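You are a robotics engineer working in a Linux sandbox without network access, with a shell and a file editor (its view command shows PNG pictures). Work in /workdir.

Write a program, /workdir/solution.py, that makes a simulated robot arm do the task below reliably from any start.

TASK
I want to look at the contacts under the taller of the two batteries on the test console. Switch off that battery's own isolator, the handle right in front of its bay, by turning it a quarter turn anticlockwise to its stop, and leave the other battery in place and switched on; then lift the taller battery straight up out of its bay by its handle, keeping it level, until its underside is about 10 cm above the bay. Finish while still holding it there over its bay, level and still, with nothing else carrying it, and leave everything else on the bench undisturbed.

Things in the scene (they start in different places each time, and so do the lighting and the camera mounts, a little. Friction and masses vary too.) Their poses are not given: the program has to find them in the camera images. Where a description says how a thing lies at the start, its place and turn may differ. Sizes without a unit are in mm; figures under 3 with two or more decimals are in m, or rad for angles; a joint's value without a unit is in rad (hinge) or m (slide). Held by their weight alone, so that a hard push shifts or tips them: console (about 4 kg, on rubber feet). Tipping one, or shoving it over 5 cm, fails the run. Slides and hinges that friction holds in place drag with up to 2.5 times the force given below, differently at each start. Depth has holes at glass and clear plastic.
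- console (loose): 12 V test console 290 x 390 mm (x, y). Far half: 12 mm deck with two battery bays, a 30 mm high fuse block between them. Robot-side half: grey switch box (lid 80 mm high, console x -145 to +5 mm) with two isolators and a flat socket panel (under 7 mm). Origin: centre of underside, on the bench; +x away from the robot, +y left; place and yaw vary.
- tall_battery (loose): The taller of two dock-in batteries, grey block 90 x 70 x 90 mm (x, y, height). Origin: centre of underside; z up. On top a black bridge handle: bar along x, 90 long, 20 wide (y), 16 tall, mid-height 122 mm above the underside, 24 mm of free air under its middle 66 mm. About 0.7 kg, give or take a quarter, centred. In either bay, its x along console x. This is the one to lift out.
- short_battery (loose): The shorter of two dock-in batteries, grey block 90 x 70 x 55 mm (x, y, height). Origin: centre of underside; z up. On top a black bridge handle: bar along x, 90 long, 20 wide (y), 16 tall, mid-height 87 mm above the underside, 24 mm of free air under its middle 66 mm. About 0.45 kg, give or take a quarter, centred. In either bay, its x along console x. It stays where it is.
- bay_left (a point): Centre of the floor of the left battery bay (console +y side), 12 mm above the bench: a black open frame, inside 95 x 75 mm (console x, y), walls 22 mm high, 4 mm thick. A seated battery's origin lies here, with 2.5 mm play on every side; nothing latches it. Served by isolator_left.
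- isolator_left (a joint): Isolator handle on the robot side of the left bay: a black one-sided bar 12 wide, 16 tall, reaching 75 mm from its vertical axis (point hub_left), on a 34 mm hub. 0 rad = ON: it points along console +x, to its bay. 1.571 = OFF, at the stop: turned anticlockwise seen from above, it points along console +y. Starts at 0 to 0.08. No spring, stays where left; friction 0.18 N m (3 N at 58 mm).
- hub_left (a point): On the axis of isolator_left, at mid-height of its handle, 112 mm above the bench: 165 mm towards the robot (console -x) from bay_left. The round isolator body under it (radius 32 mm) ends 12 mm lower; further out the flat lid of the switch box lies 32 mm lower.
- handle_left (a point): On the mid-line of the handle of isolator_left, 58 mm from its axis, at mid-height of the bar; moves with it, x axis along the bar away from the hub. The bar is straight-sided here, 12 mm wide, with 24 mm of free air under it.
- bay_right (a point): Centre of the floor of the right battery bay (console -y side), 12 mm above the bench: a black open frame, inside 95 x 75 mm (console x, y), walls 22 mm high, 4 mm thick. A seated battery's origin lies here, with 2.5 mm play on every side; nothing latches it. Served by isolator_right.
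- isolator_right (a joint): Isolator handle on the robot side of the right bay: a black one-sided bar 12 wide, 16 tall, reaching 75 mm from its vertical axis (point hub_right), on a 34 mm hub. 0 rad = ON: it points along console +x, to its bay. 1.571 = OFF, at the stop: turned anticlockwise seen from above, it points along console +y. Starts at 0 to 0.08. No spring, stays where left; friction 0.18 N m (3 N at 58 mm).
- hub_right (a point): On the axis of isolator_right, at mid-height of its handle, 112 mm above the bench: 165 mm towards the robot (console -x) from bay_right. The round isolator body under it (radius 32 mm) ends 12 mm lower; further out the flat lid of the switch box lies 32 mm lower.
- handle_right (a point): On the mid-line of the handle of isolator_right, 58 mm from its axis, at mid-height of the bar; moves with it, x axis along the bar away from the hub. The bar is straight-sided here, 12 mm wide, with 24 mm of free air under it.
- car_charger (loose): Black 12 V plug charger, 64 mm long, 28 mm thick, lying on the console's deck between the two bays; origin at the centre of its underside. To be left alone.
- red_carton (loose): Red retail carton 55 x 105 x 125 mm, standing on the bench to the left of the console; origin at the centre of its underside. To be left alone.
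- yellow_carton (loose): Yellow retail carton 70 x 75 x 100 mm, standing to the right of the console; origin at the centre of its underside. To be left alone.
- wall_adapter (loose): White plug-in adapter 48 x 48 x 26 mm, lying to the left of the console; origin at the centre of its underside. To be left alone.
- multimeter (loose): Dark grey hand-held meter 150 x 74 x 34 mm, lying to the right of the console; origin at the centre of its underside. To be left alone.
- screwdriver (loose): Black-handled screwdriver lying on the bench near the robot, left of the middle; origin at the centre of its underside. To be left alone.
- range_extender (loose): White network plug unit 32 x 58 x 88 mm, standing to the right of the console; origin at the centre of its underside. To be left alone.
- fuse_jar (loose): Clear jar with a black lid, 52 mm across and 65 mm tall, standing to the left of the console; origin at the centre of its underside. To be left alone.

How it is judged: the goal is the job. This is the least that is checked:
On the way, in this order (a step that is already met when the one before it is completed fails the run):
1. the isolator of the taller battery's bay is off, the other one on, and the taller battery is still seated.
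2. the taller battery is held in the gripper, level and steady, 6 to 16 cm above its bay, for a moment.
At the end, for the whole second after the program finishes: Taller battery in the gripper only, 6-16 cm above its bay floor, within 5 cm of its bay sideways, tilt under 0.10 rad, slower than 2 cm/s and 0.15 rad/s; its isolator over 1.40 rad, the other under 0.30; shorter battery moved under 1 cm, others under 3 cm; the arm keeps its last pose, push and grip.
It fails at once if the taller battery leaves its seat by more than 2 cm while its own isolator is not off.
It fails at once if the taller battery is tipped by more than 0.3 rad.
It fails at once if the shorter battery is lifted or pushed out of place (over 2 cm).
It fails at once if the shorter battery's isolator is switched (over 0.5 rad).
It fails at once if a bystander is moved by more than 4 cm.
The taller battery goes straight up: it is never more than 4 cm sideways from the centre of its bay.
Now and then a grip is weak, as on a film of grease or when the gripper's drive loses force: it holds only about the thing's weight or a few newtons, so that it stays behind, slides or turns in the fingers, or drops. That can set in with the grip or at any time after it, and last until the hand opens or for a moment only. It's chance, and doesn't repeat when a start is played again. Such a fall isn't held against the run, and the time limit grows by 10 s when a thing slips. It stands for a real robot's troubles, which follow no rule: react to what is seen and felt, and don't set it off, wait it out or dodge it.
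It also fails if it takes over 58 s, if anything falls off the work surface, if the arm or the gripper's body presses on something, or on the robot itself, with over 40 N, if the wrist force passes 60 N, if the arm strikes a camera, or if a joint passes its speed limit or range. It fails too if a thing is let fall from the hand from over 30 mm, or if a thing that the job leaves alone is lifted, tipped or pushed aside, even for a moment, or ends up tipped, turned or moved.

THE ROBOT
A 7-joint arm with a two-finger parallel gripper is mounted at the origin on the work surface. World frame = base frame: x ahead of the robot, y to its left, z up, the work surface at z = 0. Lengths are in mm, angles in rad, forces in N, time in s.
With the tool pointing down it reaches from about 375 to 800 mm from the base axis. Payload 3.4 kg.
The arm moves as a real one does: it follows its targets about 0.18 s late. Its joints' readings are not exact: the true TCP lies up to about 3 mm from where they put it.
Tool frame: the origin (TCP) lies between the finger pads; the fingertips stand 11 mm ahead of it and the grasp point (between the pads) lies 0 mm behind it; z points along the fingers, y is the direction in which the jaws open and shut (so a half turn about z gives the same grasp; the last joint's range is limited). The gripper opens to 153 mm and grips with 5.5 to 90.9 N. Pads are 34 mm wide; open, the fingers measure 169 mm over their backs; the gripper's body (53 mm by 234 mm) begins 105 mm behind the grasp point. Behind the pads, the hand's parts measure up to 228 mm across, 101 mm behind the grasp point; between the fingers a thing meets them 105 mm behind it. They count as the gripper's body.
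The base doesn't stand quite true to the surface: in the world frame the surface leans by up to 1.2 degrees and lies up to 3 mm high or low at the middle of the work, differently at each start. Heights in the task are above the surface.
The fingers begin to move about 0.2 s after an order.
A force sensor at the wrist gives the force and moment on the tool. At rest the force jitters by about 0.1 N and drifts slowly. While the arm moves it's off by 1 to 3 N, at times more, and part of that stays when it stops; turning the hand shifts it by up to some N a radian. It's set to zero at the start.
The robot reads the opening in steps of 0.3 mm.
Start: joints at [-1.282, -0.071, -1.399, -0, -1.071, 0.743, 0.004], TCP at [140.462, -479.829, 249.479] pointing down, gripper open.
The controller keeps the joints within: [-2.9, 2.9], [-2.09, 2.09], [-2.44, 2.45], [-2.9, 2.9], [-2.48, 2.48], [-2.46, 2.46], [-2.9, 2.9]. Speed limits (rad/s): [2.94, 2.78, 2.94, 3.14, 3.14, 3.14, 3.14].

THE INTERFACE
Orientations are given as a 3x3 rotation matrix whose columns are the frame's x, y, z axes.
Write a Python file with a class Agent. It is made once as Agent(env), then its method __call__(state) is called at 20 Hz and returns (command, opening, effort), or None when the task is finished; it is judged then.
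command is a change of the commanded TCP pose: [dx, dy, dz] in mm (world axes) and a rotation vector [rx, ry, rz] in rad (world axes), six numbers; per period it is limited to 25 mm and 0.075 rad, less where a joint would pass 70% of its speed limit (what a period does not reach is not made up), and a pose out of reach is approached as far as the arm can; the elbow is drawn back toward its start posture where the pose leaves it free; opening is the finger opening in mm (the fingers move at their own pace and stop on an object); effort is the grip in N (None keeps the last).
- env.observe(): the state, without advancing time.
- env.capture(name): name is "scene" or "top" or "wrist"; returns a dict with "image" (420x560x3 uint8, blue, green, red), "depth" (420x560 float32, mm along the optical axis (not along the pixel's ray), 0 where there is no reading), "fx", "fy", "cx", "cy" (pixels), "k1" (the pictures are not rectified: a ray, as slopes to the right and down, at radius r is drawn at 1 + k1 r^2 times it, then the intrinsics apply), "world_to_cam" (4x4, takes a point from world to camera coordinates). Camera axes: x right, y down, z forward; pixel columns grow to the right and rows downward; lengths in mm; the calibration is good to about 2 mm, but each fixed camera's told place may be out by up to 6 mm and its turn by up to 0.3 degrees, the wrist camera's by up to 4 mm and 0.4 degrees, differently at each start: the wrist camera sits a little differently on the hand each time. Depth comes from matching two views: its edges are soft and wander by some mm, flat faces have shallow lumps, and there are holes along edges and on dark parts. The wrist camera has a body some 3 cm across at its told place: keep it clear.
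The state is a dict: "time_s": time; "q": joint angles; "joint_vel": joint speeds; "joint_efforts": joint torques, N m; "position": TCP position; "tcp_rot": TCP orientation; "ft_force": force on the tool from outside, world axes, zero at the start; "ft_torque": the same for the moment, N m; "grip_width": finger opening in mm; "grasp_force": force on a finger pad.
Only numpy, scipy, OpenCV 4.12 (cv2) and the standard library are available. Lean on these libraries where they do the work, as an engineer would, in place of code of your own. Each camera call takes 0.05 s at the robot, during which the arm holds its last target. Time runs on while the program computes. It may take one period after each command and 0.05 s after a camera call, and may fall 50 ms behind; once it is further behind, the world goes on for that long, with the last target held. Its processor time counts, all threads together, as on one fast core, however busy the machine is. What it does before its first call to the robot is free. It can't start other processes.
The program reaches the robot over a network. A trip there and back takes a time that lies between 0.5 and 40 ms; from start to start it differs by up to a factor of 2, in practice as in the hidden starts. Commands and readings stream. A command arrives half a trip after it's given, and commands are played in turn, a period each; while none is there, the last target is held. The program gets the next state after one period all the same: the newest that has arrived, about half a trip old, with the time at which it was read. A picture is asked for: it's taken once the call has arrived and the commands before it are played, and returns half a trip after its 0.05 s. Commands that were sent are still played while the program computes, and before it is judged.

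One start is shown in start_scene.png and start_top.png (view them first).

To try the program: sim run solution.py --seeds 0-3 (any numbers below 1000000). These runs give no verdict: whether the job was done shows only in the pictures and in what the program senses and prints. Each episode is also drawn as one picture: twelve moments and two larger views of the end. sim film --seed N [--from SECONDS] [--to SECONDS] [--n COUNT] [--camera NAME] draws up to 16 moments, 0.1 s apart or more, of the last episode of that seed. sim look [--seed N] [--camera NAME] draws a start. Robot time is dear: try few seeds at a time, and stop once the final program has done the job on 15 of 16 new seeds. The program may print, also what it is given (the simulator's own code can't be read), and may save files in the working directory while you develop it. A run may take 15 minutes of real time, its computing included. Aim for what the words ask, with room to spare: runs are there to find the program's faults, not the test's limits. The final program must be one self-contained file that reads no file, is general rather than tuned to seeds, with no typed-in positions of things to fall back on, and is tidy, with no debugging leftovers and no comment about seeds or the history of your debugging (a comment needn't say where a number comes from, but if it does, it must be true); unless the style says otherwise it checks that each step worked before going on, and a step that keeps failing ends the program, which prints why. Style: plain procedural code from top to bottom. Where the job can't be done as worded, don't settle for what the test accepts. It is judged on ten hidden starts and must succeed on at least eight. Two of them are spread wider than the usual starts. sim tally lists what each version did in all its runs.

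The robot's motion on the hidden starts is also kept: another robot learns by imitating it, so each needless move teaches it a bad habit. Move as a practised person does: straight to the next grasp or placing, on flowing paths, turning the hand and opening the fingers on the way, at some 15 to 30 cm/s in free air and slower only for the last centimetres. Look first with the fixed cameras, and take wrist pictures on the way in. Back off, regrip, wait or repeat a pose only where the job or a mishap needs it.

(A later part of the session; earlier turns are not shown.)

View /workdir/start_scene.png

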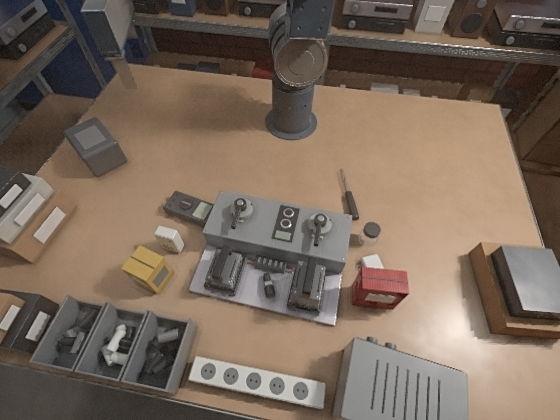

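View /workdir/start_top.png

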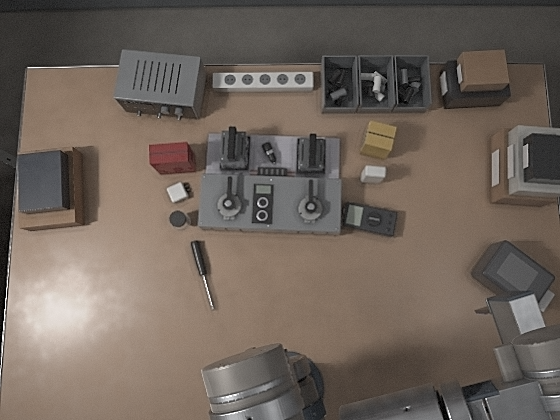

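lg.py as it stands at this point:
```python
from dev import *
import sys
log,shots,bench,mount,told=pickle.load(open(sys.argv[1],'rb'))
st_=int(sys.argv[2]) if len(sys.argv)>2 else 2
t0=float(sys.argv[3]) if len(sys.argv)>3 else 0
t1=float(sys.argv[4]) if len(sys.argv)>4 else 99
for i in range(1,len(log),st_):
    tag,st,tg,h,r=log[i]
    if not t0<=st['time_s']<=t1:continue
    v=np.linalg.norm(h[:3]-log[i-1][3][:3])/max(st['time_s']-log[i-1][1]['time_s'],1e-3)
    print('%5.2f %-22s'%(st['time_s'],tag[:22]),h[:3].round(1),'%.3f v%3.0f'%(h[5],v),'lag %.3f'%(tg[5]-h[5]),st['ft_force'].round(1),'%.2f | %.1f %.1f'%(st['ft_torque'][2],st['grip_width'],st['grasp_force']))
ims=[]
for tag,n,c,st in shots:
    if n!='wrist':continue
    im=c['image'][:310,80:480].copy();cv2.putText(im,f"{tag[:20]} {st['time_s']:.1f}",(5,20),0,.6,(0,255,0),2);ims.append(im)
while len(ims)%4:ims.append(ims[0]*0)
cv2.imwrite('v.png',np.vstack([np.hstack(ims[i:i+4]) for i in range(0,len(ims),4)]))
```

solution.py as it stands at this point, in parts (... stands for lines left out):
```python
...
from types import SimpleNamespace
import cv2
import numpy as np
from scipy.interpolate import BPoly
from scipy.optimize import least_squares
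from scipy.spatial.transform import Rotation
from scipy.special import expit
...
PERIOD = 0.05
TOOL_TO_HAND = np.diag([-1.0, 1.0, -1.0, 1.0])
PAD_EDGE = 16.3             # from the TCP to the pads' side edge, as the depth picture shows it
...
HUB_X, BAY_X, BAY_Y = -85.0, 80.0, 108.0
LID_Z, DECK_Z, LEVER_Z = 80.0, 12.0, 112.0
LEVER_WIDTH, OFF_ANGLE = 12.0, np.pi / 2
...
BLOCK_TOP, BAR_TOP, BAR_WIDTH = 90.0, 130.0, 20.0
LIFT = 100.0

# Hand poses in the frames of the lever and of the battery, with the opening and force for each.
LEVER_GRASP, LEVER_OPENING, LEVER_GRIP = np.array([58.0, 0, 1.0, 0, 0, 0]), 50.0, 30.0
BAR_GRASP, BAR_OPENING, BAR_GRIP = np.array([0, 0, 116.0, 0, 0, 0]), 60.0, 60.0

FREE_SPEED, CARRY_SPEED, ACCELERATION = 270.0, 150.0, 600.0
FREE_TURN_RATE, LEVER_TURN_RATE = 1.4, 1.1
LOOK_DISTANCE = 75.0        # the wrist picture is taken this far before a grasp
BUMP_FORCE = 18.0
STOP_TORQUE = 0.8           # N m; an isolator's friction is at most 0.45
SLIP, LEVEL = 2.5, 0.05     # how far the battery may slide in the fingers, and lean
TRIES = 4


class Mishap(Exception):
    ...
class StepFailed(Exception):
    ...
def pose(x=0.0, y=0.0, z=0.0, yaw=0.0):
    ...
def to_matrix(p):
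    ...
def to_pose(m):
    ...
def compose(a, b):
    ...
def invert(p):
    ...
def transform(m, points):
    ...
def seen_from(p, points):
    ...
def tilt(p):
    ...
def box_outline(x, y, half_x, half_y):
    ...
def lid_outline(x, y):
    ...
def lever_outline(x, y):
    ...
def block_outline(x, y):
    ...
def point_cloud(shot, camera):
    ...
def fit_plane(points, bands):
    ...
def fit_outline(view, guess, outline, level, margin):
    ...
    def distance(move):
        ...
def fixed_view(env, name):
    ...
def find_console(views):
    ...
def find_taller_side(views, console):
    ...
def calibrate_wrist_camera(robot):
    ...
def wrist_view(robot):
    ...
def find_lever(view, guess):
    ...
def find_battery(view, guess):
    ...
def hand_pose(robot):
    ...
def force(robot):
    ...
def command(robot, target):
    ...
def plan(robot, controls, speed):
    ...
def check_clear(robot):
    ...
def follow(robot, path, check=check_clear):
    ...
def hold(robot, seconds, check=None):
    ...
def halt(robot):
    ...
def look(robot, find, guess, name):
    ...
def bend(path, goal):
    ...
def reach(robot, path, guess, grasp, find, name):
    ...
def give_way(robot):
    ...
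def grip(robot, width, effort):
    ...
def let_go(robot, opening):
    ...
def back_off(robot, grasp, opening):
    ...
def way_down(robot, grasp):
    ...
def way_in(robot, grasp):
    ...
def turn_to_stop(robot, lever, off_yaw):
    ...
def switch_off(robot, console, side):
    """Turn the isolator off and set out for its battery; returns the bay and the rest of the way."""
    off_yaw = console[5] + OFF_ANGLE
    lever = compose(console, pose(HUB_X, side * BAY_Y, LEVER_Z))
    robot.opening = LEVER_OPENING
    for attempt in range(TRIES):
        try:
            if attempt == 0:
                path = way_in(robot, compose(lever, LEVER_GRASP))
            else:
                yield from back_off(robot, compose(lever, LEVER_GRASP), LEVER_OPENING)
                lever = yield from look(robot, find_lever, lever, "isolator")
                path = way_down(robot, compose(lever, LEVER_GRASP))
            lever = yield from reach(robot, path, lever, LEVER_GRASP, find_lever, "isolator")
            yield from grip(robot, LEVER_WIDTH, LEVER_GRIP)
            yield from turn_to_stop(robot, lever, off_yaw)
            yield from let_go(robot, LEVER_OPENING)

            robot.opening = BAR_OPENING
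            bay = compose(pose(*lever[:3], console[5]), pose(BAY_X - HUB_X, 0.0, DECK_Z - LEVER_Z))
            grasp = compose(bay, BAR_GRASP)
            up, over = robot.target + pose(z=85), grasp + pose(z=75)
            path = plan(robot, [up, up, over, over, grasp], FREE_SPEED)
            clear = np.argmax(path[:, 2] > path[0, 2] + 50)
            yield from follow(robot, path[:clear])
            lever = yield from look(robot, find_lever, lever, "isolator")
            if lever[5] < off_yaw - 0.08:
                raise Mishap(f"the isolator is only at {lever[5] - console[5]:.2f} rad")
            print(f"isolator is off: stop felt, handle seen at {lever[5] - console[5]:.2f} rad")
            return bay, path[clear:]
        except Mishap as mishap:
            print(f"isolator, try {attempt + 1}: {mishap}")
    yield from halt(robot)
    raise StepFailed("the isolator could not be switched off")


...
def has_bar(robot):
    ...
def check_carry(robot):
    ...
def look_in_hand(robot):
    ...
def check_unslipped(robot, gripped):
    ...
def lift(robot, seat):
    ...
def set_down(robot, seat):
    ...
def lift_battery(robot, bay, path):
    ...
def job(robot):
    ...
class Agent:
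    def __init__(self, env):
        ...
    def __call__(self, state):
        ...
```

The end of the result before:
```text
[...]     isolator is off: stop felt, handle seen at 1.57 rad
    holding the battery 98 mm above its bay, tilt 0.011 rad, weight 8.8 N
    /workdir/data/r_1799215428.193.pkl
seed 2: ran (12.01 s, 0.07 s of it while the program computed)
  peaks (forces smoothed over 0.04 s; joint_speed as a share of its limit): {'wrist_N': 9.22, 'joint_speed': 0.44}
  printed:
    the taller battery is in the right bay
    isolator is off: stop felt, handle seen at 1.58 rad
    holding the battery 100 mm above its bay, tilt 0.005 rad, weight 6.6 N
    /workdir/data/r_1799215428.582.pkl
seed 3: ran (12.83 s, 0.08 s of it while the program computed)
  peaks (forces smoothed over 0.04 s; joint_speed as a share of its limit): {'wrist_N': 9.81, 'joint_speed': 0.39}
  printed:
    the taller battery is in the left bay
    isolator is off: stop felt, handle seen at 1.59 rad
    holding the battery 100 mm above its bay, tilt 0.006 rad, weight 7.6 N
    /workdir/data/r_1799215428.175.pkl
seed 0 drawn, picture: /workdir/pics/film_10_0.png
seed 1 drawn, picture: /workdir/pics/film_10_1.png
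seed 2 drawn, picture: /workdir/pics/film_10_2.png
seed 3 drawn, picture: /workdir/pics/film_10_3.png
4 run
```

```bash
cd /workdir; python3 lg.py data/r_1799215428.193.pkl 2
```

View /workdir/v.png

View /workdir/pics/film_10_1.png

```text
 0.31 reach/follow           [ 136.7 -479.5  250. ] -1.286 v  0 lag 0.010 [ 0.   0.2 -0.1] -0.00 | 152.8 0.0
 0.41 reach/follow           [ 137.1 -479.3  250. ] -1.285 v  9 lag 0.034 [-0.5 -0.1  0.2] 0.01 | 152.8 0.0
 0.51 reach/follow           [ 140.7 -478.   250.3] -1.276 v 50 lag 0.063 [-0.9  0.4  0.8] 0.00 | 149.4 0.0
 0.61 reach/follow           [ 149.2 -473.8  250.3] -1.253 v110 lag 0.093 [-0.8  0.3 -0.4] -0.01 | 130.5 0.0
 0.71 reach/follow           [ 163.1 -466.6  249.9] -1.217 v171 lag 0.121 [-0.6 -0.2 -1.4] -0.00 | 108.8 0.0
 0.81 reach/follow           [ 181.9 -457.   249.6] -1.168 v224 lag 0.135 [-0.4 -0.4  0.4] -0.02 | 86.5 0.0
 0.91 reach/follow           [ 204.2 -445.3  249.3] -1.109 v259 lag 0.140 [-0.3  1.  -0.9] -0.00 | 64.6 0.0
 1.01 reach/follow           [ 227.6 -432.5  248.9] -1.047 v268 lag 0.142 [-0.4 -0.4  0.7] -0.01 | 51.7 0.0
 1.11 reach/follow           [ 250.9 -419.1  248.8] -0.983 v269 lag 0.142 [-0.8  0.6 -0.4] -0.00 | 50.4 0.0
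 1.21 reach/follow           [ 274.1 -405.2  248.1] -0.919 v270 lag 0.143 [ 0.4  0.7 -1.3] -0.01 | 50.0 0.0
 1.31 reach/follow           [ 297.3 -391.6  247.5] -0.855 v270 lag 0.143 [-0.3  0.8  1.4] -0.00 | 50.0 0.0
 1.41 reach/follow           [ 320.3 -377.6  247.1] -0.790 v269 lag 0.143 [ 1.2  0.8 -0.2] 0.01 | 50.0 0.0
 1.51 reach/follow           [ 343.2 -363.3  246.5] -0.726 v270 lag 0.144 [0.1 0.7 0.4] -0.01 | 50.0 0.0
 1.61 reach/follow           [ 365.9 -348.8  245.9] -0.661 v269 lag 0.144 [-0.7  2.8 -1.3] -0.01 | 50.0 0.0
 1.71 reach/follow           [ 388.5 -334.1  245. ] -0.596 v270 lag 0.144 [-0.4  0.1 -0.8] 0.00 | 50.0 0.0
 1.81 reach/follow           [ 411.  -319.2  244. ] -0.531 v269 lag 0.144 [-0.1  1.8  1.2] -0.00 | 50.0 0.0
 1.91 reach/follow           [ 433.3 -304.1  242.5] -0.466 v270 lag 0.144 [1.1 1.5 1.1] -0.01 | 50.0 0.0
 2.01 reach/follow           [ 455.5 -288.9  240.6] -0.401 v269 lag 0.143 [ 0.6  0.5 -0.5] -0.01 | 50.0 0.0
 2.11 reach/follow           [ 477.5 -273.5  237.7] -0.336 v270 lag 0.141 [-0.3  1.5 -0.1] -0.02 | 50.0 0.0
 2.21 reach/follow           [ 499.3 -258.1  233.4] -0.272 v270 lag 0.133 [ 1.5  2.5 -0.3] -0.02 | 50.0 0.0
 2.31 reach/follow           [ 520.6 -243.1  226.2] -0.210 v270 lag 0.105 [2.3 1.1 1.7] -0.02 | 50.0 0.0
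 2.47 reach/follow           [ 546.7 -223.1  203.8] -0.132 v248 lag 0.044 [ 2.1  1.4 -0.3] -0.02 | 50.0 0.0
 2.57 reach/follow           [ 553.  -217.3  187.6] -0.108 v176 lag 0.034 [ 1.   2.  -0.6] -0.02 | 50.0 0.0
 2.67 reach/follow           [ 556.  -215.6  171. ] -0.093 v168 lag 0.032 [0.9 1.4 1. ] -0.01 | 50.0 0.0
 2.77 reach/follow           [ 556.  -214.7  156. ] -0.079 v141 lag 0.027 [-0.2  1.3 -0.1] -0.03 | 50.0 0.0
 2.87 reach/follow           [ 556.2 -214.6  145.5] -0.067 v 93 lag 0.016 [ 0.4  1.8 -0.6] -0.02 | 50.0 0.0
 2.97 reach/follow           [ 557.2 -214.8  138.7] -0.059 v 64 lag 0.008 [-0.1  1.1  0. ] -0.00 | 50.0 0.0
 3.07 reach/follow           [ 558.  -214.9  133.2] -0.055 v 55 lag 0.003 [0.1 1.  0. ] -0.01 | 50.0 0.0
 3.17 reach/hold/follow      [ 558.1 -214.6  128.1] -0.053 v 49 lag 0.001 [ 0.3  1.1 -0. ] -0.01 | 50.0 0.0
 3.27 grip                   [ 557.8 -214.3  124.3] -0.052 v 33 lag 0.001 [ 0.5  1.3 -0.7] -0.02 | 50.0 0.0
 3.37 grip                   [ 557.7 -214.1  122.8] -0.051 v 10 lag 0.000 [ 0.1  1.2 -0.1] -0.03 | 50.0 0.0
 3.47 grip                   [ 558.1 -214.2  122.7] -0.051 v  4 lag 0.000 [0.5 1.1 0.2] -0.02 | 46.3 0.0
 3.57 grip                   [ 558.3 -214.3  122.7] -0.051 v  1 lag 0.000 [ 0.3  1.2 -0.2] -0.03 | 27.7 0.0
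 3.67 grip                   [ 558.4 -214.7  122.7] -0.050 v  9 lag -0.001 [ 0.  -1.4 -0.1] 0.43 | 11.8 29.9
 3.77 turn_to_stop           [ 558.4 -214.8  122.6] -0.050 v  1 lag 0.029 [ 0.4 -0.7  1.1] 0.36 | 11.8 29.9
 3.87 turn_to_stop           [ 558.4 -214.8  122.6] -0.045 v  2 lag 0.094 [-0.5 -2.4  3.2] -0.09 | 11.8 29.9
 3.97 turn_to_stop           [ 558.4 -213.2  122.4] -0.015 v 21 lag 0.169 [-0.6 -0.3  7.4] -0.24 | 11.8 30.0
 4.07 turn_to_stop           [ 558.4 -209.6  122.4] 0.047 v 41 lag 0.216 [0.1 0.4 7.6] -0.28 | 11.8 30.0
 4.17 turn_to_stop           [ 557.9 -204.5  122.4] 0.137 v 55 lag 0.237 [-0.6 -1.3  7.5] -0.19 | 11.8 30.0
 4.27 turn_to_stop           [ 556.9 -198.7  122.5] 0.239 v 60 lag 0.245 [ 0.5 -2.8  7.3] -0.11 | 11.8 30.0
 4.37 turn_to_stop           [ 555.1 -192.8  122.5] 0.346 v 62 lag 0.248 [ 0.9 -2.5  8.4] -0.14 | 11.8 30.0
 4.47 turn_to_stop           [ 552.7 -187.   122.5] 0.455 v 63 lag 0.248 [ 0.5 -1.3  6.4] -0.15 | 11.8 30.0
 4.57 turn_to_stop           [ 549.7 -181.5  122.5] 0.565 v 63 lag 0.249 [ 1.2 -1.4  6.8] -0.18 | 11.8 30.0
 4.67 turn_to_stop           [ 546.1 -176.4  122.5] 0.675 v 63 lag 0.249 [ 1.1 -2.   5.8] -0.17 | 11.8 30.0
 4.77 turn_to_stop           [ 541.9 -171.7  122.5] 0.785 v 64 lag 0.249 [ 1.  -1.4  6.2] -0.18 | 11.8 30.0
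 4.87 turn_to_stop           [ 537.3 -167.5  122.5] 0.895 v 62 lag 0.249 [ 1.  -0.7  6.1] -0.19 | 11.8 30.0
 4.97 turn_to_stop           [ 532.2 -163.7  122.5] 1.005 v 63 lag 0.249 [ 0.4 -2.   6.4] -0.19 | 11.8 30.0
 5.07 turn_to_stop           [ 526.7 -160.6  122.6] 1.115 v 63 lag 0.225 [ 0.2 -1.1  6.1] -0.22 | 11.8 30.0
 5.17 turn_to_stop           [ 521.2 -158.2  122.6] 1.219 v 59 lag 0.183 [ 1.  -1.3  5.8] -0.18 | 11.8 30.0
 5.27 turn_to_stop           [ 516.4 -156.7  122.6] 1.307 v 47 lag 0.141 [ 1.7 -1.2  4.4] -0.15 | 11.8 30.0
 5.37 turn_to_stop           [ 512.6 -155.7  122.6] 1.376 v 36 lag 0.105 [ 0.1 -5.8  4.7] -0.14 | 11.8 30.0
 5.47 turn_to_stop           [ 509.7 -155.2  122.6] 1.427 v 27 lag 0.078 [-0.1 -5.5  4.9] -0.18 | 11.8 30.0
 5.57 turn_to_stop           [ 507.5 -155.   122.6] 1.466 v 20 lag 0.065 [ 1.7 -1.9  5.7] -0.20 | 11.8 30.0
 5.67 turn_to_stop           [ 506.  -154.8  122.6] 1.496 v 14 lag 0.060 [ 1.5 -1.2  5.1] -0.52 | 11.8 30.1
 5.77 let_go                 [ 505.4 -154.8  122.7] 1.521 v  5 lag 0.034 [ 4.4 -0.5  3.6] -1.09 | 12.2 30.6
 5.87 let_go                 [ 505.3 -154.9  122.8] 1.540 v  2 lag 0.016 [ 7.4 -0.5  1.9] -1.12 | 12.5 30.9
 5.97 let_go                 [ 504.9 -154.9  122.7] 1.552 v  7 lag 0.004 [1.  0.8 0.3] -0.04 | 16.2 0.3
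 6.07 follow                 [ 501.  -153.7  121.7] 1.555 v 26 lag 0.000 [-0.9  1.6  0.1] -0.02 | 34.8 0.0
 6.17 follow                 [ 500.6 -153.7  121.4] 1.556 v  3 lag -0.001 [-0.6  1.5 -0.1] -0.03 | 48.0 0.0
 6.27 follow                 [ 499.6 -153.7  122.9] 1.556 v 26 lag -0.004 [-1.   1.9 -0.4] -0.01 | 49.7 0.0
 6.37 follow                 [ 499.1 -153.7  129.3] 1.556 v 81 lag -0.027 [-1.4  1.8 -1.7] -0.02 | 57.8 0.0
 6.53 reach/follow           [ 502.3 -154.9  151.9] 1.541 v158 lag -0.123 [-0.6  1.3  0.5] -0.01 | 59.8 0.0
 6.62 reach/follow           [ 506.2 -156.5  166.9] 1.507 v151 lag -0.228 [-1.1  2.2 -0.6] -0.02 | 59.8 0.0
 6.72 reach/follow           [ 513.4 -159.7  181.6] 1.420 v178 lag -0.282 [-2.3  0.8  1.2] -0.02 | 60.2 0.0
 6.83 reach/follow           [ 527.1 -165.4  193.7] 1.302 v189 lag -0.303 [-1.1  2.  -0.5] -0.03 | 60.2 0.0
 6.92 reach/follow           [ 540.9 -171.4  200.6] 1.170 v159 lag -0.311 [-2.1  2.4  0.4] -0.03 | 60.2 0.0
 7.03 reach/follow           [ 554.1 -177.3  204. ] 1.033 v147 lag -0.314 [-0.8  1.7  0.5] -0.02 | 60.2 0.0
 7.12 reach/follow           [ 567.5 -183.2  205.8] 0.894 v149 lag -0.315 [-1.   3.3  1.2] -0.02 | 60.2 0.0
 7.22 reach/follow           [ 581.3 -189.2  207. ] 0.755 v151 lag -0.316 [-0.6  0.9 -1.3] -0.03 | 60.2 0.0
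 7.33 reach/follow           [ 595.3 -195.2  207.4] 0.615 v152 lag -0.316 [-0.8  0.6  0.4] -0.02 | 60.2 0.0
 7.49 reach/follow           [ 617.9 -205.   205.8] 0.400 v146 lag -0.241 [1.3 0.5 0.8] -0.03 | 60.2 0.0
 7.59 reach/follow           [ 627.  -209.1  204.1] 0.300 v 96 lag -0.271 [-0.8  1.4 -0.2] -0.02 | 60.2 0.0
 7.69 reach/follow           [ 637.9 -213.6  200.8] 0.183 v134 lag -0.239 [-0.4  0.2  0.7] -0.04 | 60.2 0.0
 7.79 reach/follow           [ 650.6 -219.   193.8] 0.069 v159 lag -0.151 [-0.3  0.   2.2] -0.05 | 60.2 0.0
 7.89 reach/follow           [ 659.1 -222.7  181.9] -0.012 v148 lag -0.075 [ 0.9  1.2 -0. ] -0.03 | 60.2 0.0
 7.99 reach/follow           [ 662.2 -224.2  168.7] -0.056 v130 lag -0.033 [0.4 1.3 0.8] -0.03 | 60.2 0.0
 8.09 reach/follow           [ 663.  -224.7  157.9] -0.076 v102 lag -0.013 [ 0.3  1.2 -0.2] -0.02 | 60.2 0.0
 8.19 reach/follow           [ 662.8 -224.9  149.7] -0.084 v 76 lag -0.005 [ 0.2  1.8 -0.7] -0.03 | 60.2 0.0
 8.29 reach/hold/follow      [ 662.9 -225.   143.8] -0.087 v 53 lag -0.002 [-0.2  1.3  0.4] -0.01 | 60.2 0.0
 8.39 grip                   [ 663.2 -225.1  139.9] -0.088 v 35 lag -0.001 [0.4 0.9 0.1] -0.01 | 60.2 0.0
 8.49 grip                   [ 663.3 -225.2  137.9] -0.089 v 16 lag -0.000 [ 0.6  1.3 -0.4] -0.02 | 60.2 0.0
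 8.59 grip                   [ 663.5 -225.3  137.3] -0.089 v  4 lag -0.000 [ 0.4  1.2 -0. ] -0.03 | 60.2 0.0
 8.69 grip                   [ 663.7 -225.4  137.2] -0.089 v  1 lag -0.000 [0.3 1.  0.1] -0.01 | 48.0 0.0
 8.79 grip                   [ 663.6 -225.4  137. ] -0.089 v  3 lag 0.000 [0.4 1.3 0.2] -0.03 | 27.0 0.0
 8.89 lift/follow            [ 663.6 -225.5  136.7] -0.089 v  2 lag 0.000 [0.3 0.4 3.3] -0.04 | 19.6 60.0
 9.05 lift/follow            [ 663.6 -225.6  136.7] -0.089 v  2 lag 0.000 [0.4 0.9 1.6] 0.00 | 19.6 60.0
 9.15 lift/follow            [ 662.9 -225.4  137.1] -0.089 v 15 lag 0.000 [ 1.   0.8 -8.8] -0.02 | 19.6 60.0
 9.25 lift/follow            [ 661.  -224.8  141.4] -0.089 v 61 lag 0.000 [  0.7   1.6 -10.3] -0.01 | 19.6 60.0
 9.41 lift/follow            [ 663.5 -225.7  160.8] -0.089 v137 lag 0.000 [ 0.8  1.4 -8.8] -0.02 | 19.6 60.0
 9.51 lift/follow            [ 663.9 -225.9  173.2] -0.089 v122 lag 0.000 [ 0.2  1.  -9. ] -0.03 | 19.6 60.0
 9.61 lift/follow            [ 663.  -225.5  186. ] -0.089 v134 lag 0.000 [-0.6  1.4 -8.9] -0.01 | 19.6 60.0
 9.71 lift/follow            [ 663.2 -225.4  200.1] -0.089 v141 lag -0.000 [ 0.5  1.4 -7.6] -0.03 | 19.6 60.0
 9.81 lift/follow            [ 663.4 -225.6  212.7] -0.089 v119 lag -0.000 [ 1.1  0.5 -6.7] 0.00 | 19.6 60.0
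 9.91 lift/follow            [ 662.8 -225.6  221.8] -0.089 v 81 lag -0.000 [ 0.2  1.  -7.9] -0.03 | 19.6 60.0
10.01 lift/follow            [ 662.  -225.4  227.7] -0.089 v 53 lag -0.000 [ 0.4  1.2 -8.2] -0.02 | 19.6 60.0
10.17 lift/hold/follow       [ 661.3 -225.3  233.9] -0.089 v 36 lag 0.000 [ 0.1  1.3 -7.5] -0.03 | 19.6 60.0
10.27 lift/hold/follow       [ 661.3 -225.3  235.9] -0.089 v 16 lag 0.000 [ 0.7  0.9 -8.1] -0.00 | 19.6 60.0
10.37 lift/hold/follow       [ 661.  -225.2  236.3] -0.089 v  4 lag 0.000 [ 0.2  1.  -8.6] -0.01 | 19.6 60.0
10.47 lift/hold/follow       [ 660.9 -225.1  236.4] -0.089 v  2 lag -0.000 [ 0.2  1.1 -8.7] -0.03 | 19.6 60.0
10.62                        [ 661.3 -225.3  237. ] -0.089 v  5 lag -0.000 [ 0.6  1.  -8.8] -0.01 | 19.6 60.0
```

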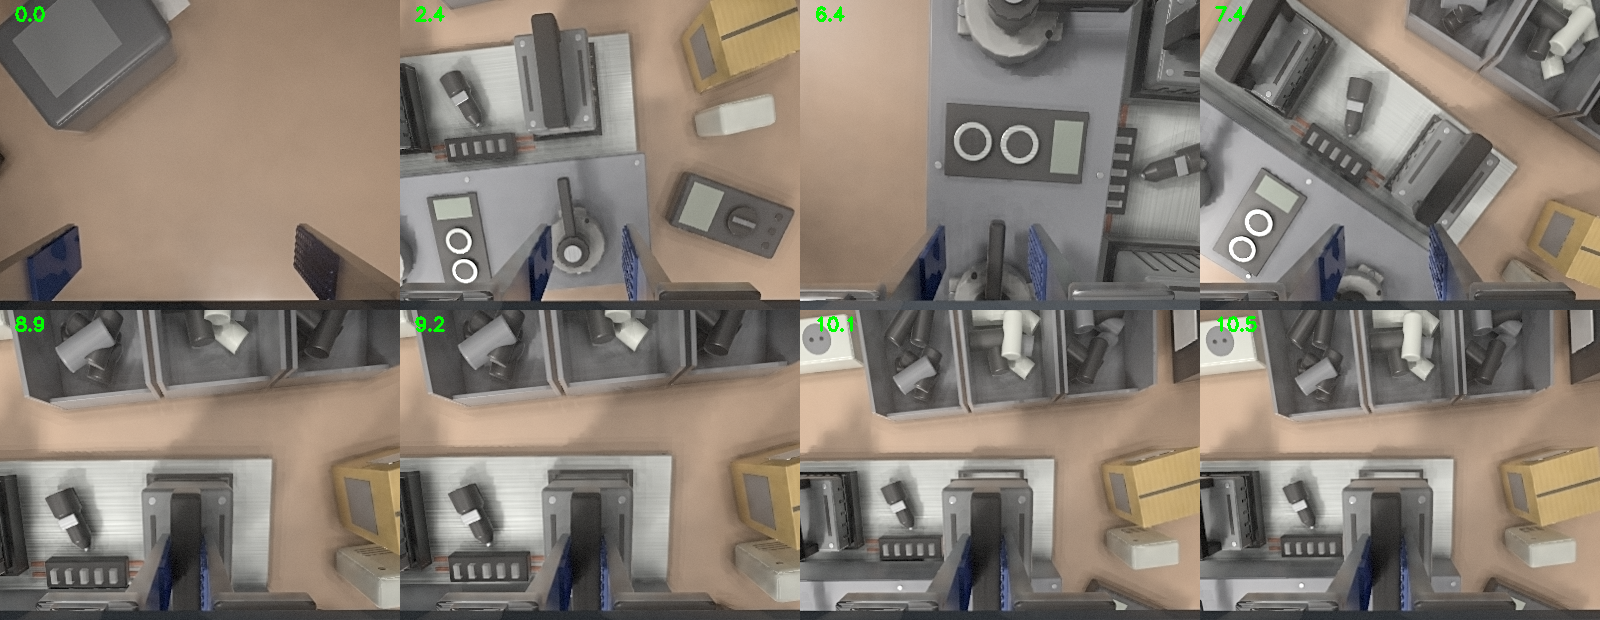

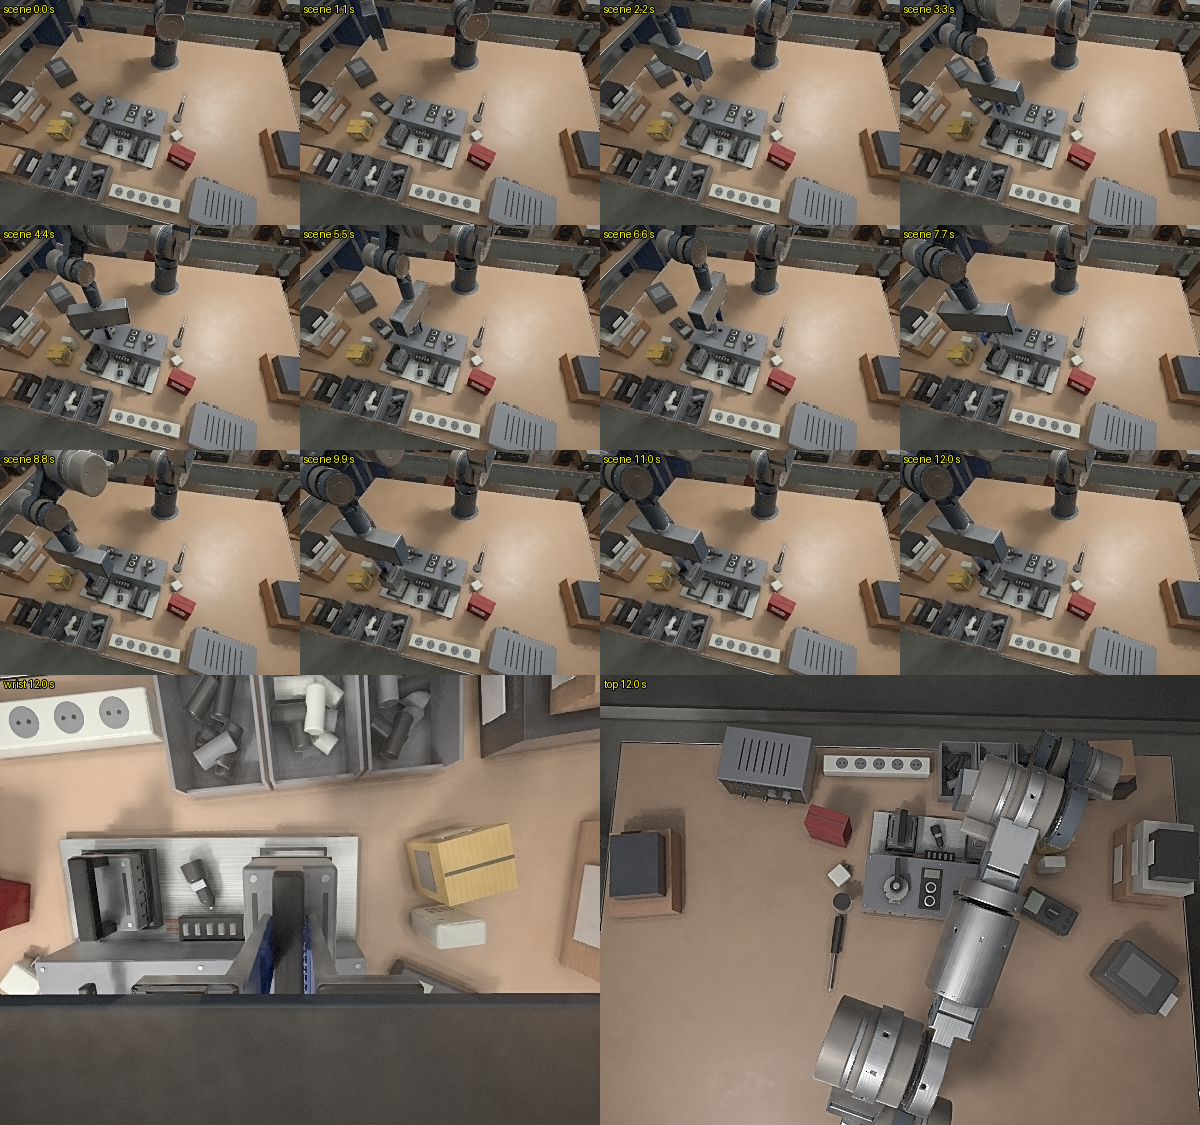

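```bash
cd /workdir; sed -i 's/^LOOK_DISTANCE = 75.0 /LOOK_DISTANCE = 58.0 /; s/path\[0, 2\] + 50)/path[0, 2] + 62)/' solution.py
cat > inj.py <<'E'

def INJECT(s,st,r):
    cmd,op,ef=r;m=s.mem;tag=s.tag();z=hand_pose(s.robot)[2]
    if m.get('done'):return r
    if 'on' in m and op>0: m['done']=1;return r
    if tag.startswith('lift'): m.setdefault('z0',z)
    up=z-m.get('z0',z)
    if MODE=='droptop' and (up>92 or 'on' in m):
        m.setdefault('on',st['time_s'])
        if st['time_s']-m['on']<.2: op=26
    if MODE=='dropmid' and (up>25 or 'on' in m):
        m.setdefault('on',st['time_s'])
        if st['time_s']-m['on']<.2: op=26
    if MODE=='weak' and (up>50 or 'on' in m):
        m['on']=1;ef=5.5
    if MODE=='lever' and (tag.startswith('turn') or 'on' in m):
        m['on']=1;ef=5.5;op=19
    if MODE=='behind' and (tag.startswith('lift') or 'on' in m):
        m['on']=1;op=21
    return cmd,op,ef
_c=Agent.__call__
def _call(s,st):
    if MODE=='behind' and 'on' in s.mem and not s.mem.get('done'): st=dict(st,grasp_force=60.)
    return _c(s,st)
Agent.__call__=_call
E
mk(){ (cat solution.py hook.py; echo "MODE='$1'"; cat inj.py) > inj_$1.py; sim run inj_$1.py --seeds $2; }
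mk droptop 4; mk dropmid 5; mk weak 6; mk lever 7; mk behind 8
```

```text
seed 4: ran (15.98 s, 0.07 s of it while the program computed)
  peaks (forces smoothed over 0.04 s; joint_speed as a share of its limit): {'wrist_N': 11.9, 'joint_speed': 0.42}
  printed:
    the taller battery is in the right bay
    isolator is off: stop felt, handle seen at 1.57 rad
    battery, try 1: the grip lost its force
    holding the battery 100 mm above its bay, tilt 0.008 rad, weight 8.9 N
    /workdir/data/r_1799215487.646.pkl
seed 4 drawn, picture: /workdir/pics/film_11_4.png
1 run
seed 5: ran (15.77 s, 0.05 s of it while the program computed)
  peaks (forces smoothed over 0.04 s; joint_speed as a share of its limit): {'wrist_N': 9.73, 'joint_speed': 0.4}
  printed:
    the taller battery is in the left bay
    isolator is off: stop felt, handle seen at 1.58 rad
    battery, try 1: the grip lost its force
    holding the battery 100 mm above its bay, tilt 0.006 rad, weight 6.3 N
    /workdir/data/r_1799215508.857.pkl
seed 5 drawn, picture: /workdir/pics/film_12_5.png
1 run
seed 6: ran (15.8 s, 0.08 s of it while the program computed)
  peaks (forces smoothed over 0.04 s; joint_speed as a share of its limit): {'wrist_N': 10.11, 'joint_speed': 0.42}
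  printed:
    the taller battery is in the right bay
    isolator is off: stop felt, handle seen at 1.58 rad
    battery, try 1: the grip lost its force
    holding the battery 100 mm above its bay, tilt 0.008 rad, weight 6.9 N
    /workdir/data/r_1799215528.300.pkl
seed 6 drawn, picture: /workdir/pics/film_13_6.png
1 run
seed 7: ran (15.6 s, 0.09 s of it while the program computed)
  peaks (forces smoothed over 0.04 s; joint_speed as a share of its limit): {'wrist_N': 9.87, 'joint_speed': 0.39}
  printed:
    the taller battery is in the left bay
    isolator, try 1: the isolator's handle twisted in the fingers
    isolator is off: stop felt, handle seen at 1.59 rad
    holding the battery 100 mm above its bay, tilt 0.002 rad, weight 5.2 N
    /workdir/data/r_1799215545.462.pkl
seed 7 drawn, picture: /workdir/pics/film_14_7.png
1 run
seed 8: ran (14.95 s, 0.09 s of it while the program computed)
  peaks (forces smoothed over 0.04 s; joint_speed as a share of its limit): {'wrist_N': 10.16, 'joint_speed': 0.4}
  printed:
    the taller battery is in the left bay
    isolator is off: stop felt, handle seen at 1.57 rad
    battery, try 1: the battery slid 6 mm and swung 0.00 rad in the fingers
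    holding the battery 100 mm above its bay, tilt 0.006 rad, weight 6.1 N
    /workdir/data/r_1799215565.015.pkl
seed 8 drawn, picture: /workdir/pics/film_15_8.png
1 run
```

```bash
cd /workdir; python3 lg.py data/r_1799215487.646.pkl 2 9.5; echo; python3 lg.py data/r_1799215565.015.pkl 2 9.5 12.5; echo;python3 lg.py data/r_1799215528.300.pkl 2 9.5 13.5;  sim film --seed 4 --from 9.8 --to 14 --n 16 --camera wrist
```

```text
 9.50 lift/follow            [ 604.4 -155.3  164.1] -0.163 v119 lag 0.001 [ 1.1 -0.7 -8.8] -0.02 | 19.6 60.0
 9.60 lift/follow            [ 603.3 -155.1  176.9] -0.163 v132 lag 0.001 [ 0.2 -0.1 -8.7] -0.03 | 19.6 60.0
 9.70 lift/follow            [ 603.7 -155.2  191. ] -0.163 v142 lag 0.001 [ 0.3 -0.6 -7.5] -0.00 | 19.6 60.0
 9.80 lift/follow            [ 604.3 -155.1  203.8] -0.162 v121 lag 0.000 [ 1.2 -1.2 -6.9] 0.00 | 19.6 60.0
 9.90 lift/follow            [ 603.9 -155.   212.9] -0.162 v 82 lag 0.000 [-0.5 -0.6 -7.5] -0.01 | 19.6 60.0
10.00 lift/follow            [ 603.2 -154.9  218.9] -0.162 v 54 lag -0.000 [ 0.3 -0.8 -7.7] -0.00 | 19.6 60.0
10.16 lift/hold/follow       [ 602.6 -154.8  225.1] -0.162 v 37 lag 0.000 [ 0.3 -0.2 -8.1] -0.03 | 19.6 60.0
10.26 lift/hold/follow       [ 602.7 -154.9  227.2] -0.162 v 16 lag 0.000 [ 0.6 -0.3 -8.1] -0.00 | 19.6 60.0
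10.36 set_down/halt/follow   [ 602.7 -154.9  227.9] -0.162 v  7 lag 0.000 [ 0.9 -0.3 -0.1] -0.01 | 22.6 0.0
10.52 set_down               [ 603.  -155.   229.1] -0.162 v  7 lag 0.000 [ 0.4 -0.2 -0. ] 0.00 | 21.0 0.0
10.62 let_go                 [ 603.  -155.1  229.1] -0.162 v  2 lag -0.000 [ 0.5 -0.2  0.4] -0.02 | 4.4 0.0
10.72 let_go                 [ 602.9 -155.2  228.7] -0.162 v  3 lag -0.000 [ 0.5 -0.5 -0.2] -0.02 | 0.7 0.0
10.82 let_go                 [ 603.  -155.2  228.9] -0.162 v  4 lag -0.000 [ 0.7 -0.3 -0. ] -0.00 | 0.3 0.0
10.92 let_go                 [ 603.  -155.2  229.3] -0.162 v  4 lag -0.000 [ 0.7  0.1 -0. ] 0.00 | 12.5 0.0
11.02 let_go                 [ 603.1 -155.3  229.6] -0.162 v  3 lag -0.000 [ 0.8 -0.   0.1] 0.00 | 33.5 0.0
11.18 reach/follow           [ 603.2 -155.4  229.8] -0.162 v  1 lag -0.000 [ 0.8 -0.1  0.2] -0.00 | 58.1 0.0
11.28 reach/follow           [ 602.9 -155.5  229.5] -0.162 v  7 lag 0.000 [ 0.3 -0.1  0.9] -0.02 | 59.8 0.0
11.38 reach/follow           [ 603.  -155.9  226.5] -0.162 v 41 lag 0.000 [-0.4  0.3  0.9] 0.01 | 59.8 0.0
11.47 reach/follow           [ 603.8 -156.5  217.6] -0.162 v107 lag 0.000 [1.8 0.4 0.4] 0.01 | 60.2 0.0
11.63 reach/follow           [ 600.8 -156.   195.7] -0.162 v131 lag 0.000 [ 0.4 -0.6 -1.5] -0.02 | 60.2 0.0
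11.73 reach/follow           [ 601.5 -156.1  185. ] -0.162 v105 lag 0.000 [0.8 0.4 0. ] -0.01 | 60.2 0.0
11.83 reach/follow           [ 602.5 -156.2  173.1] -0.162 v126 lag 0.000 [ 0.3 -0.6  0.3] 0.01 | 60.2 0.0
11.93 reach/follow           [ 601.8 -155.9  159.5] -0.162 v136 lag 0.000 [ 0.4 -0.5  0.8] -0.01 | 60.2 0.0
12.03 reach/follow           [ 601.  -155.5  147.8] -0.162 v108 lag 0.000 [ 0.8 -1.1 -0.6] -0.00 | 60.2 0.0
12.13 reach/follow           [ 601.2 -155.4  139.9] -0.162 v 70 lag 0.000 [ 0.7 -0.2 -0.3] -0.01 | 60.2 0.0
12.23 reach/follow           [ 601.9 -155.6  134.7] -0.162 v 47 lag 0.000 [ 0.7 -0.  -0.5] 0.01 | 60.2 0.0
12.33 grip                   [ 602.3 -155.7  130.9] -0.162 v 36 lag 0.000 [ 0.7 -0.1  0.3] 0.00 | 60.2 0.0
12.43 grip                   [ 602.1 -155.6  128.5] -0.162 v 20 lag 0.000 [ 0.4 -0.4 -0.2] -0.01 | 60.2 0.0
12.53 grip                   [ 602.2 -155.6  127.8] -0.162 v  4 lag 0.000 [ 0.8 -0.4  0.1] -0.01 | 60.2 0.0
12.63 grip                   [ 602.4 -155.7  127.8] -0.162 v  3 lag 0.000 [ 0.8 -0.2  0.1] -0.00 | 48.0 0.0
12.73 grip                   [ 602.5 -155.7  127.8] -0.162 v  1 lag 0.000 [ 0.8 -0.2  0. ] -0.02 | 27.0 0.0
12.83 lift/follow            [ 602.5 -155.7  127.6] -0.162 v  2 lag 0.000 [ 0.8 -1.9  3.3] 0.02 | 19.6 60.0
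12.99 lift/follow            [ 602.5 -155.8  127.6] -0.162 v  1 lag 0.000 [ 0.8 -1.4  2.8] 0.01 | 19.6 60.0
13.09 lift/follow            [ 601.9 -155.6  128. ] -0.162 v 15 lag 0.000 [  2.5  -0.4 -10. ] 0.03 | 19.6 60.0
13.19 lift/follow            [ 601.3 -155.5  132.7] -0.162 v 65 lag 0.000 [  4.3  -0.8 -11.9] 0.03 | 19.6 60.0
13.35 lift/follow            [ 601.9 -155.8  152.2] -0.162 v128 lag 0.000 [-0.6  0.2 -7.1] 0.00 | 19.6 60.0
13.45 lift/follow            [ 601.6 -155.8  163.7] -0.162 v115 lag 0.000 [ 1.3 -0.2 -8.2] -0.01 | 19.6 60.0
13.55 lift/follow            [ 601.1 -155.7  176.5] -0.162 v133 lag 0.000 [ 0.6 -0.5 -8.8] 0.01 | 19.6 60.0
13.65 lift/follow            [ 601.5 -155.7  190.7] -0.162 v143 lag 0.000 [ 0.1 -0.1 -8.5] 0.01 | 19.6 60.0
13.75 lift/follow            [ 601.9 -155.7  203.5] -0.162 v120 lag 0.000 [ 0.4 -1.1 -7.7] -0.01 | 19.6 60.0
13.85 lift/follow            [ 601.4 -155.4  212.6] -0.162 v 82 lag -0.000 [ 0.8 -0.5 -7.8] 0.01 | 19.6 60.0
13.95 lift/follow            [ 600.5 -155.3  218.5] -0.162 v 54 lag -0.000 [ 0.4 -0.3 -8.2] -0.02 | 19.6 60.0
14.11 lift/hold/follow       [ 599.8 -155.3  224.7] -0.162 v 37 lag -0.000 [ 1.   0.2 -8.4] -0.02 | 19.6 60.0
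14.21 lift/hold/follow       [ 599.9 -155.4  226.7] -0.162 v 16 lag 0.000 [ 0.6 -0.3 -7.8] -0.01 | 19.6 60.0
14.31 lift/hold/follow       [ 599.8 -155.4  227.2] -0.162 v  3 lag 0.000 [ 0.5  0.  -8.5] 0.01 | 19.6 60.0
14.41 lift/hold/follow       [ 599.7 -155.3  227.2] -0.162 v  1 lag 0.000 [ 0.8 -0.1 -8.5] -0.00 | 19.6 60.0
14.57                        [ 599.6 -155.3  227.3] -0.162 v  1 lag 0.000 [ 0.6 -0.2 -8.6] 0.00 | 19.6 60.0

 9.56 grip                   [615.4 160.  133. ] 0.079 v  2 lag -0.000 [ 1.   0.4 -0.1] 0.01 | 25.0 0.0
 9.66 lift/follow            [615.4 159.9 132.9] 0.078 v  1 lag 0.000 [0.9 1.4 3.3] -0.00 | 19.6 59.9
 9.82 lift/follow            [615.4 159.9 132.9] 0.078 v  0 lag 0.000 [0.8 1.6 2.9] -0.00 | 19.6 60.0
 9.92 lift/follow            [614.5 159.6 133.5] 0.078 v 21 lag 0.000 [ 1.8  0.8 -6.8] 0.01 | 19.6 60.0
10.02 set_down/halt/follow   [613.2 159.3 139.2] 0.078 v 79 lag 0.000 [ 1.1  0.4 -1.1] 0.01 | 21.0 60.0
10.17 halt/follow            [617.4 160.3 157.4] 0.078 v118 lag 0.000 [2.1 1.  2.8] 0.01 | 21.0 60.0
10.32 let_go                 [614.8 159.5 148.8] 0.078 v121 lag -0.000 [ 1.8  0.5 -1.8] 0.02 | 21.0 60.0
10.43 let_go                 [612.5 158.8 146.7] 0.078 v 16 lag -0.000 [ 0.6  1.3 -1.9] 0.03 | 21.0 0.3
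10.53 let_go                 [615.9 159.6 153.3] 0.078 v 86 lag -0.000 [ 1.1  0.7 -0. ] 0.01 | 21.0 0.0
10.62 let_go                 [618.7 160.3 158.4] 0.078 v 44 lag 0.000 [1.9 0.6 1.1] 0.02 | 34.8 0.0
10.83 reach/follow           [617.8 160.  158.5] 0.078 v  8 lag 0.000 [1.3 0.1 0.1] 0.02 | 59.5 0.0
10.93 reach/follow           [617.2 159.8 157.9] 0.078 v 10 lag 0.000 [1.  0.5 0.2] 0.02 | 59.8 0.0
11.03 reach/follow           [616.  159.3 154.8] 0.078 v 44 lag 0.000 [1.5 0.4 0.5] 0.02 | 59.8 0.0
11.13 reach/follow           [614.5 158.9 147.8] 0.078 v 77 lag 0.000 [ 1.3  0.1 -0.2] 0.02 | 60.2 0.0
11.23 reach/follow           [613.3 158.7 140.5] 0.078 v 70 lag 0.000 [ 0.9  0.3 -0.1] 0.03 | 60.2 0.0
11.33 grip                   [613.1 158.7 135.6] 0.078 v 43 lag 0.000 [ 1.3 -0.1 -0.1] 0.02 | 60.2 0.0
11.43 grip                   [613.3 158.9 133.2] 0.079 v 18 lag 0.000 [ 1.1  0.6 -0.3] 0.00 | 60.2 0.0
11.53 grip                   [613.9 159.  132.8] 0.079 v  6 lag 0.000 [ 1.6  0.3 -0.1] 0.02 | 60.2 0.0
11.63 grip                   [614.2 159.1 132.8] 0.079 v  2 lag 0.000 [ 1.5  0.2 -0.2] 0.01 | 46.3 0.0
11.73 grip                   [614.3 159.2 132.8] 0.079 v  1 lag 0.000 [ 1.6  0.3 -0.1] 0.03 | 25.0 0.0
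11.83 lift/follow            [614.4 159.2 132.8] 0.079 v  0 lag -0.000 [ 1.6 -0.   0.3] 0.01 | 19.6 60.0
11.98 lift/follow            [614.4 159.3 132.8] 0.079 v  0 lag -0.000 [1.5 0.3 0.3] 0.00 | 19.6 60.0
12.08 lift/follow            [614.  159.1 133.5] 0.079 v 14 lag -0.000 [ 3.8  0.6 -8. ] 0.07 | 19.6 60.0
12.18 lift/follow            [613.6 159.  139.2] 0.079 v 77 lag -0.000 [ 4.8  0.9 -8.4] 0.15 | 19.6 60.0
12.33 lift/follow            [614.2 159.1 158.1] 0.078 v129 lag 0.000 [ 1.1  1.5 -5. ] 0.02 | 19.6 60.0
12.43 lift/follow            [614.  159.  170.1] 0.078 v120 lag 0.001 [ 1.5 -0.1 -5.8] 0.01 | 19.6 60.0

 9.56 lift/follow            [ 651.2 -128.2  164.2] -0.104 v127 lag 0.000 [-0.4 -0.7 -6.9] 0.03 | 19.6 60.0
 9.66 lift/follow            [ 650.7 -128.2  176.9] -0.104 v129 lag 0.000 [-0.6  0.  -7.7] 0.02 | 19.6 60.0
 9.76 set_down/halt/follow   [ 650.5 -128.5  190.8] -0.105 v142 lag 0.000 [-1.5 -0.6 -5.9] 0.01 | 19.9 5.5
 9.86 set_down               [ 651.8 -129.   203.5] -0.105 v115 lag 0.001 [-2.   0.5 -3.7] 0.03 | 19.9 5.5
10.02 set_down               [ 651.4 -129.   197.9] -0.105 v 97 lag 0.001 [-1.1  0.  -6.2] 0.02 | 19.9 5.5
10.12 set_down               [ 648.6 -128.4  188. ] -0.104 v 98 lag 0.000 [-1.3 -0.1 -6.9] 0.04 | 19.9 5.5
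10.22 set_down               [ 647.3 -128.1  181. ] -0.104 v 62 lag -0.000 [-1.3 -0.2 -6.5] 0.02 | 19.9 5.5
10.32 set_down               [ 647.7 -128.4  176.6] -0.104 v 40 lag -0.000 [-1.6 -0.4 -6.6] 0.02 | 19.9 5.5
10.42 set_down               [ 648.6 -128.7  173.3] -0.104 v 33 lag -0.000 [-1.6 -0.2 -6.7] 0.02 | 19.9 5.5
10.57 set_down               [ 649.1 -128.9  170.1] -0.104 v 17 lag -0.000 [-1.2 -0.3 -6.5] 0.04 | 19.9 5.5
10.67 set_down               [ 649.8 -129.2  167.9] -0.104 v 26 lag -0.000 [-0.9 -0.6 -6.3] 0.03 | 19.9 5.5
10.77 set_down               [ 649.4 -129.2  164.1] -0.104 v 43 lag 0.000 [-1.5 -0.6 -6.6] 0.04 | 19.9 5.5
10.87 set_down               [ 648.8 -129.1  159.2] -0.105 v 50 lag 0.000 [-1.1 -0.1 -6.4] 0.03 | 19.9 5.5
10.97 set_down               [ 648.7 -129.1  154.9] -0.105 v 41 lag 0.001 [-1.3 -0.6 -6.5] 0.02 | 19.9 5.5
11.07 set_down               [ 649.  -129.1  151. ] -0.105 v 39 lag 0.001 [-1.4 -0.  -6.2] 0.00 | 19.9 5.5
11.17 set_down               [ 649.2 -128.9  146.6] -0.104 v 46 lag 0.000 [-0.1 -0.1 -6.2] 0.01 | 19.9 5.5
11.27 set_down               [ 649.1 -128.7  141.8] -0.104 v 48 lag 0.000 [-1.1 -0.7 -6.5] 0.02 | 19.9 5.5
11.37 set_down/hold/follow   [ 648.8 -128.6  137.4] -0.104 v 41 lag 0.000 [-1.1 -0.3 -7.5] 0.01 | 19.9 5.5
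11.47 set_down/hold/follow   [ 648.5 -128.5  134.8] -0.104 v 20 lag -0.000 [-1.4 -0.  -6.5] 0.02 | 19.9 5.5
11.57 let_go                 [ 648.9 -128.6  134.3] -0.104 v  5 lag -0.000 [-1.1 -0.4 -5.4] 0.02 | 19.9 5.5
11.67 let_go                 [ 649.  -128.6  134.4] -0.104 v  1 lag -0.000 [-1.  -0.1 -5.2] 0.02 | 19.6 60.0
11.77 let_go                 [ 649.1 -128.6  134.4] -0.104 v  1 lag -0.000 [-0.8  0.1 -5.9] 0.02 | 19.6 60.0
11.87 let_go                 [ 649.6 -128.8  135.1] -0.104 v  9 lag -0.000 [-0.7 -0.1 -0.1] 0.01 | 33.5 0.0
12.07 reach/follow           [ 649.4 -128.7  135.6] -0.104 v  2 lag -0.001 [-1.4 -0.1 -0.2] 0.03 | 59.5 0.0
12.18 grip                   [ 648.5 -128.7  135.6] -0.103 v 14 lag -0.001 [-1.9 -0.1  0.3] 0.02 | 59.8 0.0
12.28 grip                   [ 651.4 -129.   134.9] -0.104 v 41 lag -0.000 [-0.4 -0.5  0.3] 0.02 | 59.8 0.0
12.38 grip                   [ 653.  -129.4  133.6] -0.104 v 15 lag 0.000 [-0.4 -0.2  0.3] 0.03 | 60.2 0.0
12.47 grip                   [ 651.9 -129.1  132.6] -0.104 v 14 lag 0.000 [-1.2 -0.1  0.3] 0.01 | 46.3 0.0
12.57 grip                   [ 651.3 -128.8  132.2] -0.104 v  5 lag 0.000 [-1.1 -0.2  0.3] 0.02 | 25.0 0.0
12.68 lift/follow            [ 651.2 -128.7  132.2] -0.104 v  1 lag -0.000 [-0.7 -0.3 -1.9] -0.00 | 19.6 60.0
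12.82 lift/follow            [ 651.1 -128.7  132.2] -0.104 v  2 lag 0.000 [-0.3 -0.  -4.6] 0.03 | 19.6 60.0
12.93 lift/follow            [ 650.  -128.5  133.5] -0.104 v 24 lag -0.000 [-1.8 -0.3 -7.9] 0.08 | 19.6 60.0
13.03 lift/follow            [ 650.  -128.4  140.2] -0.104 v 85 lag -0.000 [-0.1 -0.7 -9.3] 0.04 | 19.6 60.0
13.18 lift/follow            [ 652.4 -128.9  160. ] -0.104 v125 lag -0.000 [-0.1  0.1 -6.3] 0.02 | 19.6 60.0
13.28 lift/follow            [ 652.  -128.8  171. ] -0.104 v111 lag 0.000 [-0.9 -1.  -7.4] 0.02 | 19.6 60.0
13.38 lift/follow            [ 651.  -128.6  183.5] -0.104 v131 lag 0.000 [-1.5 -0.4 -7.2] 0.01 | 19.6 60.0
13.48 lift/follow            [ 651.3 -128.7  197.5] -0.105 v140 lag 0.001 [-1.6  0.6 -6.2] 0.02 | 19.6 60.0
picture: /workdir/pics/part_0_4.png
```

View /workdir/pics/part_0_4.png

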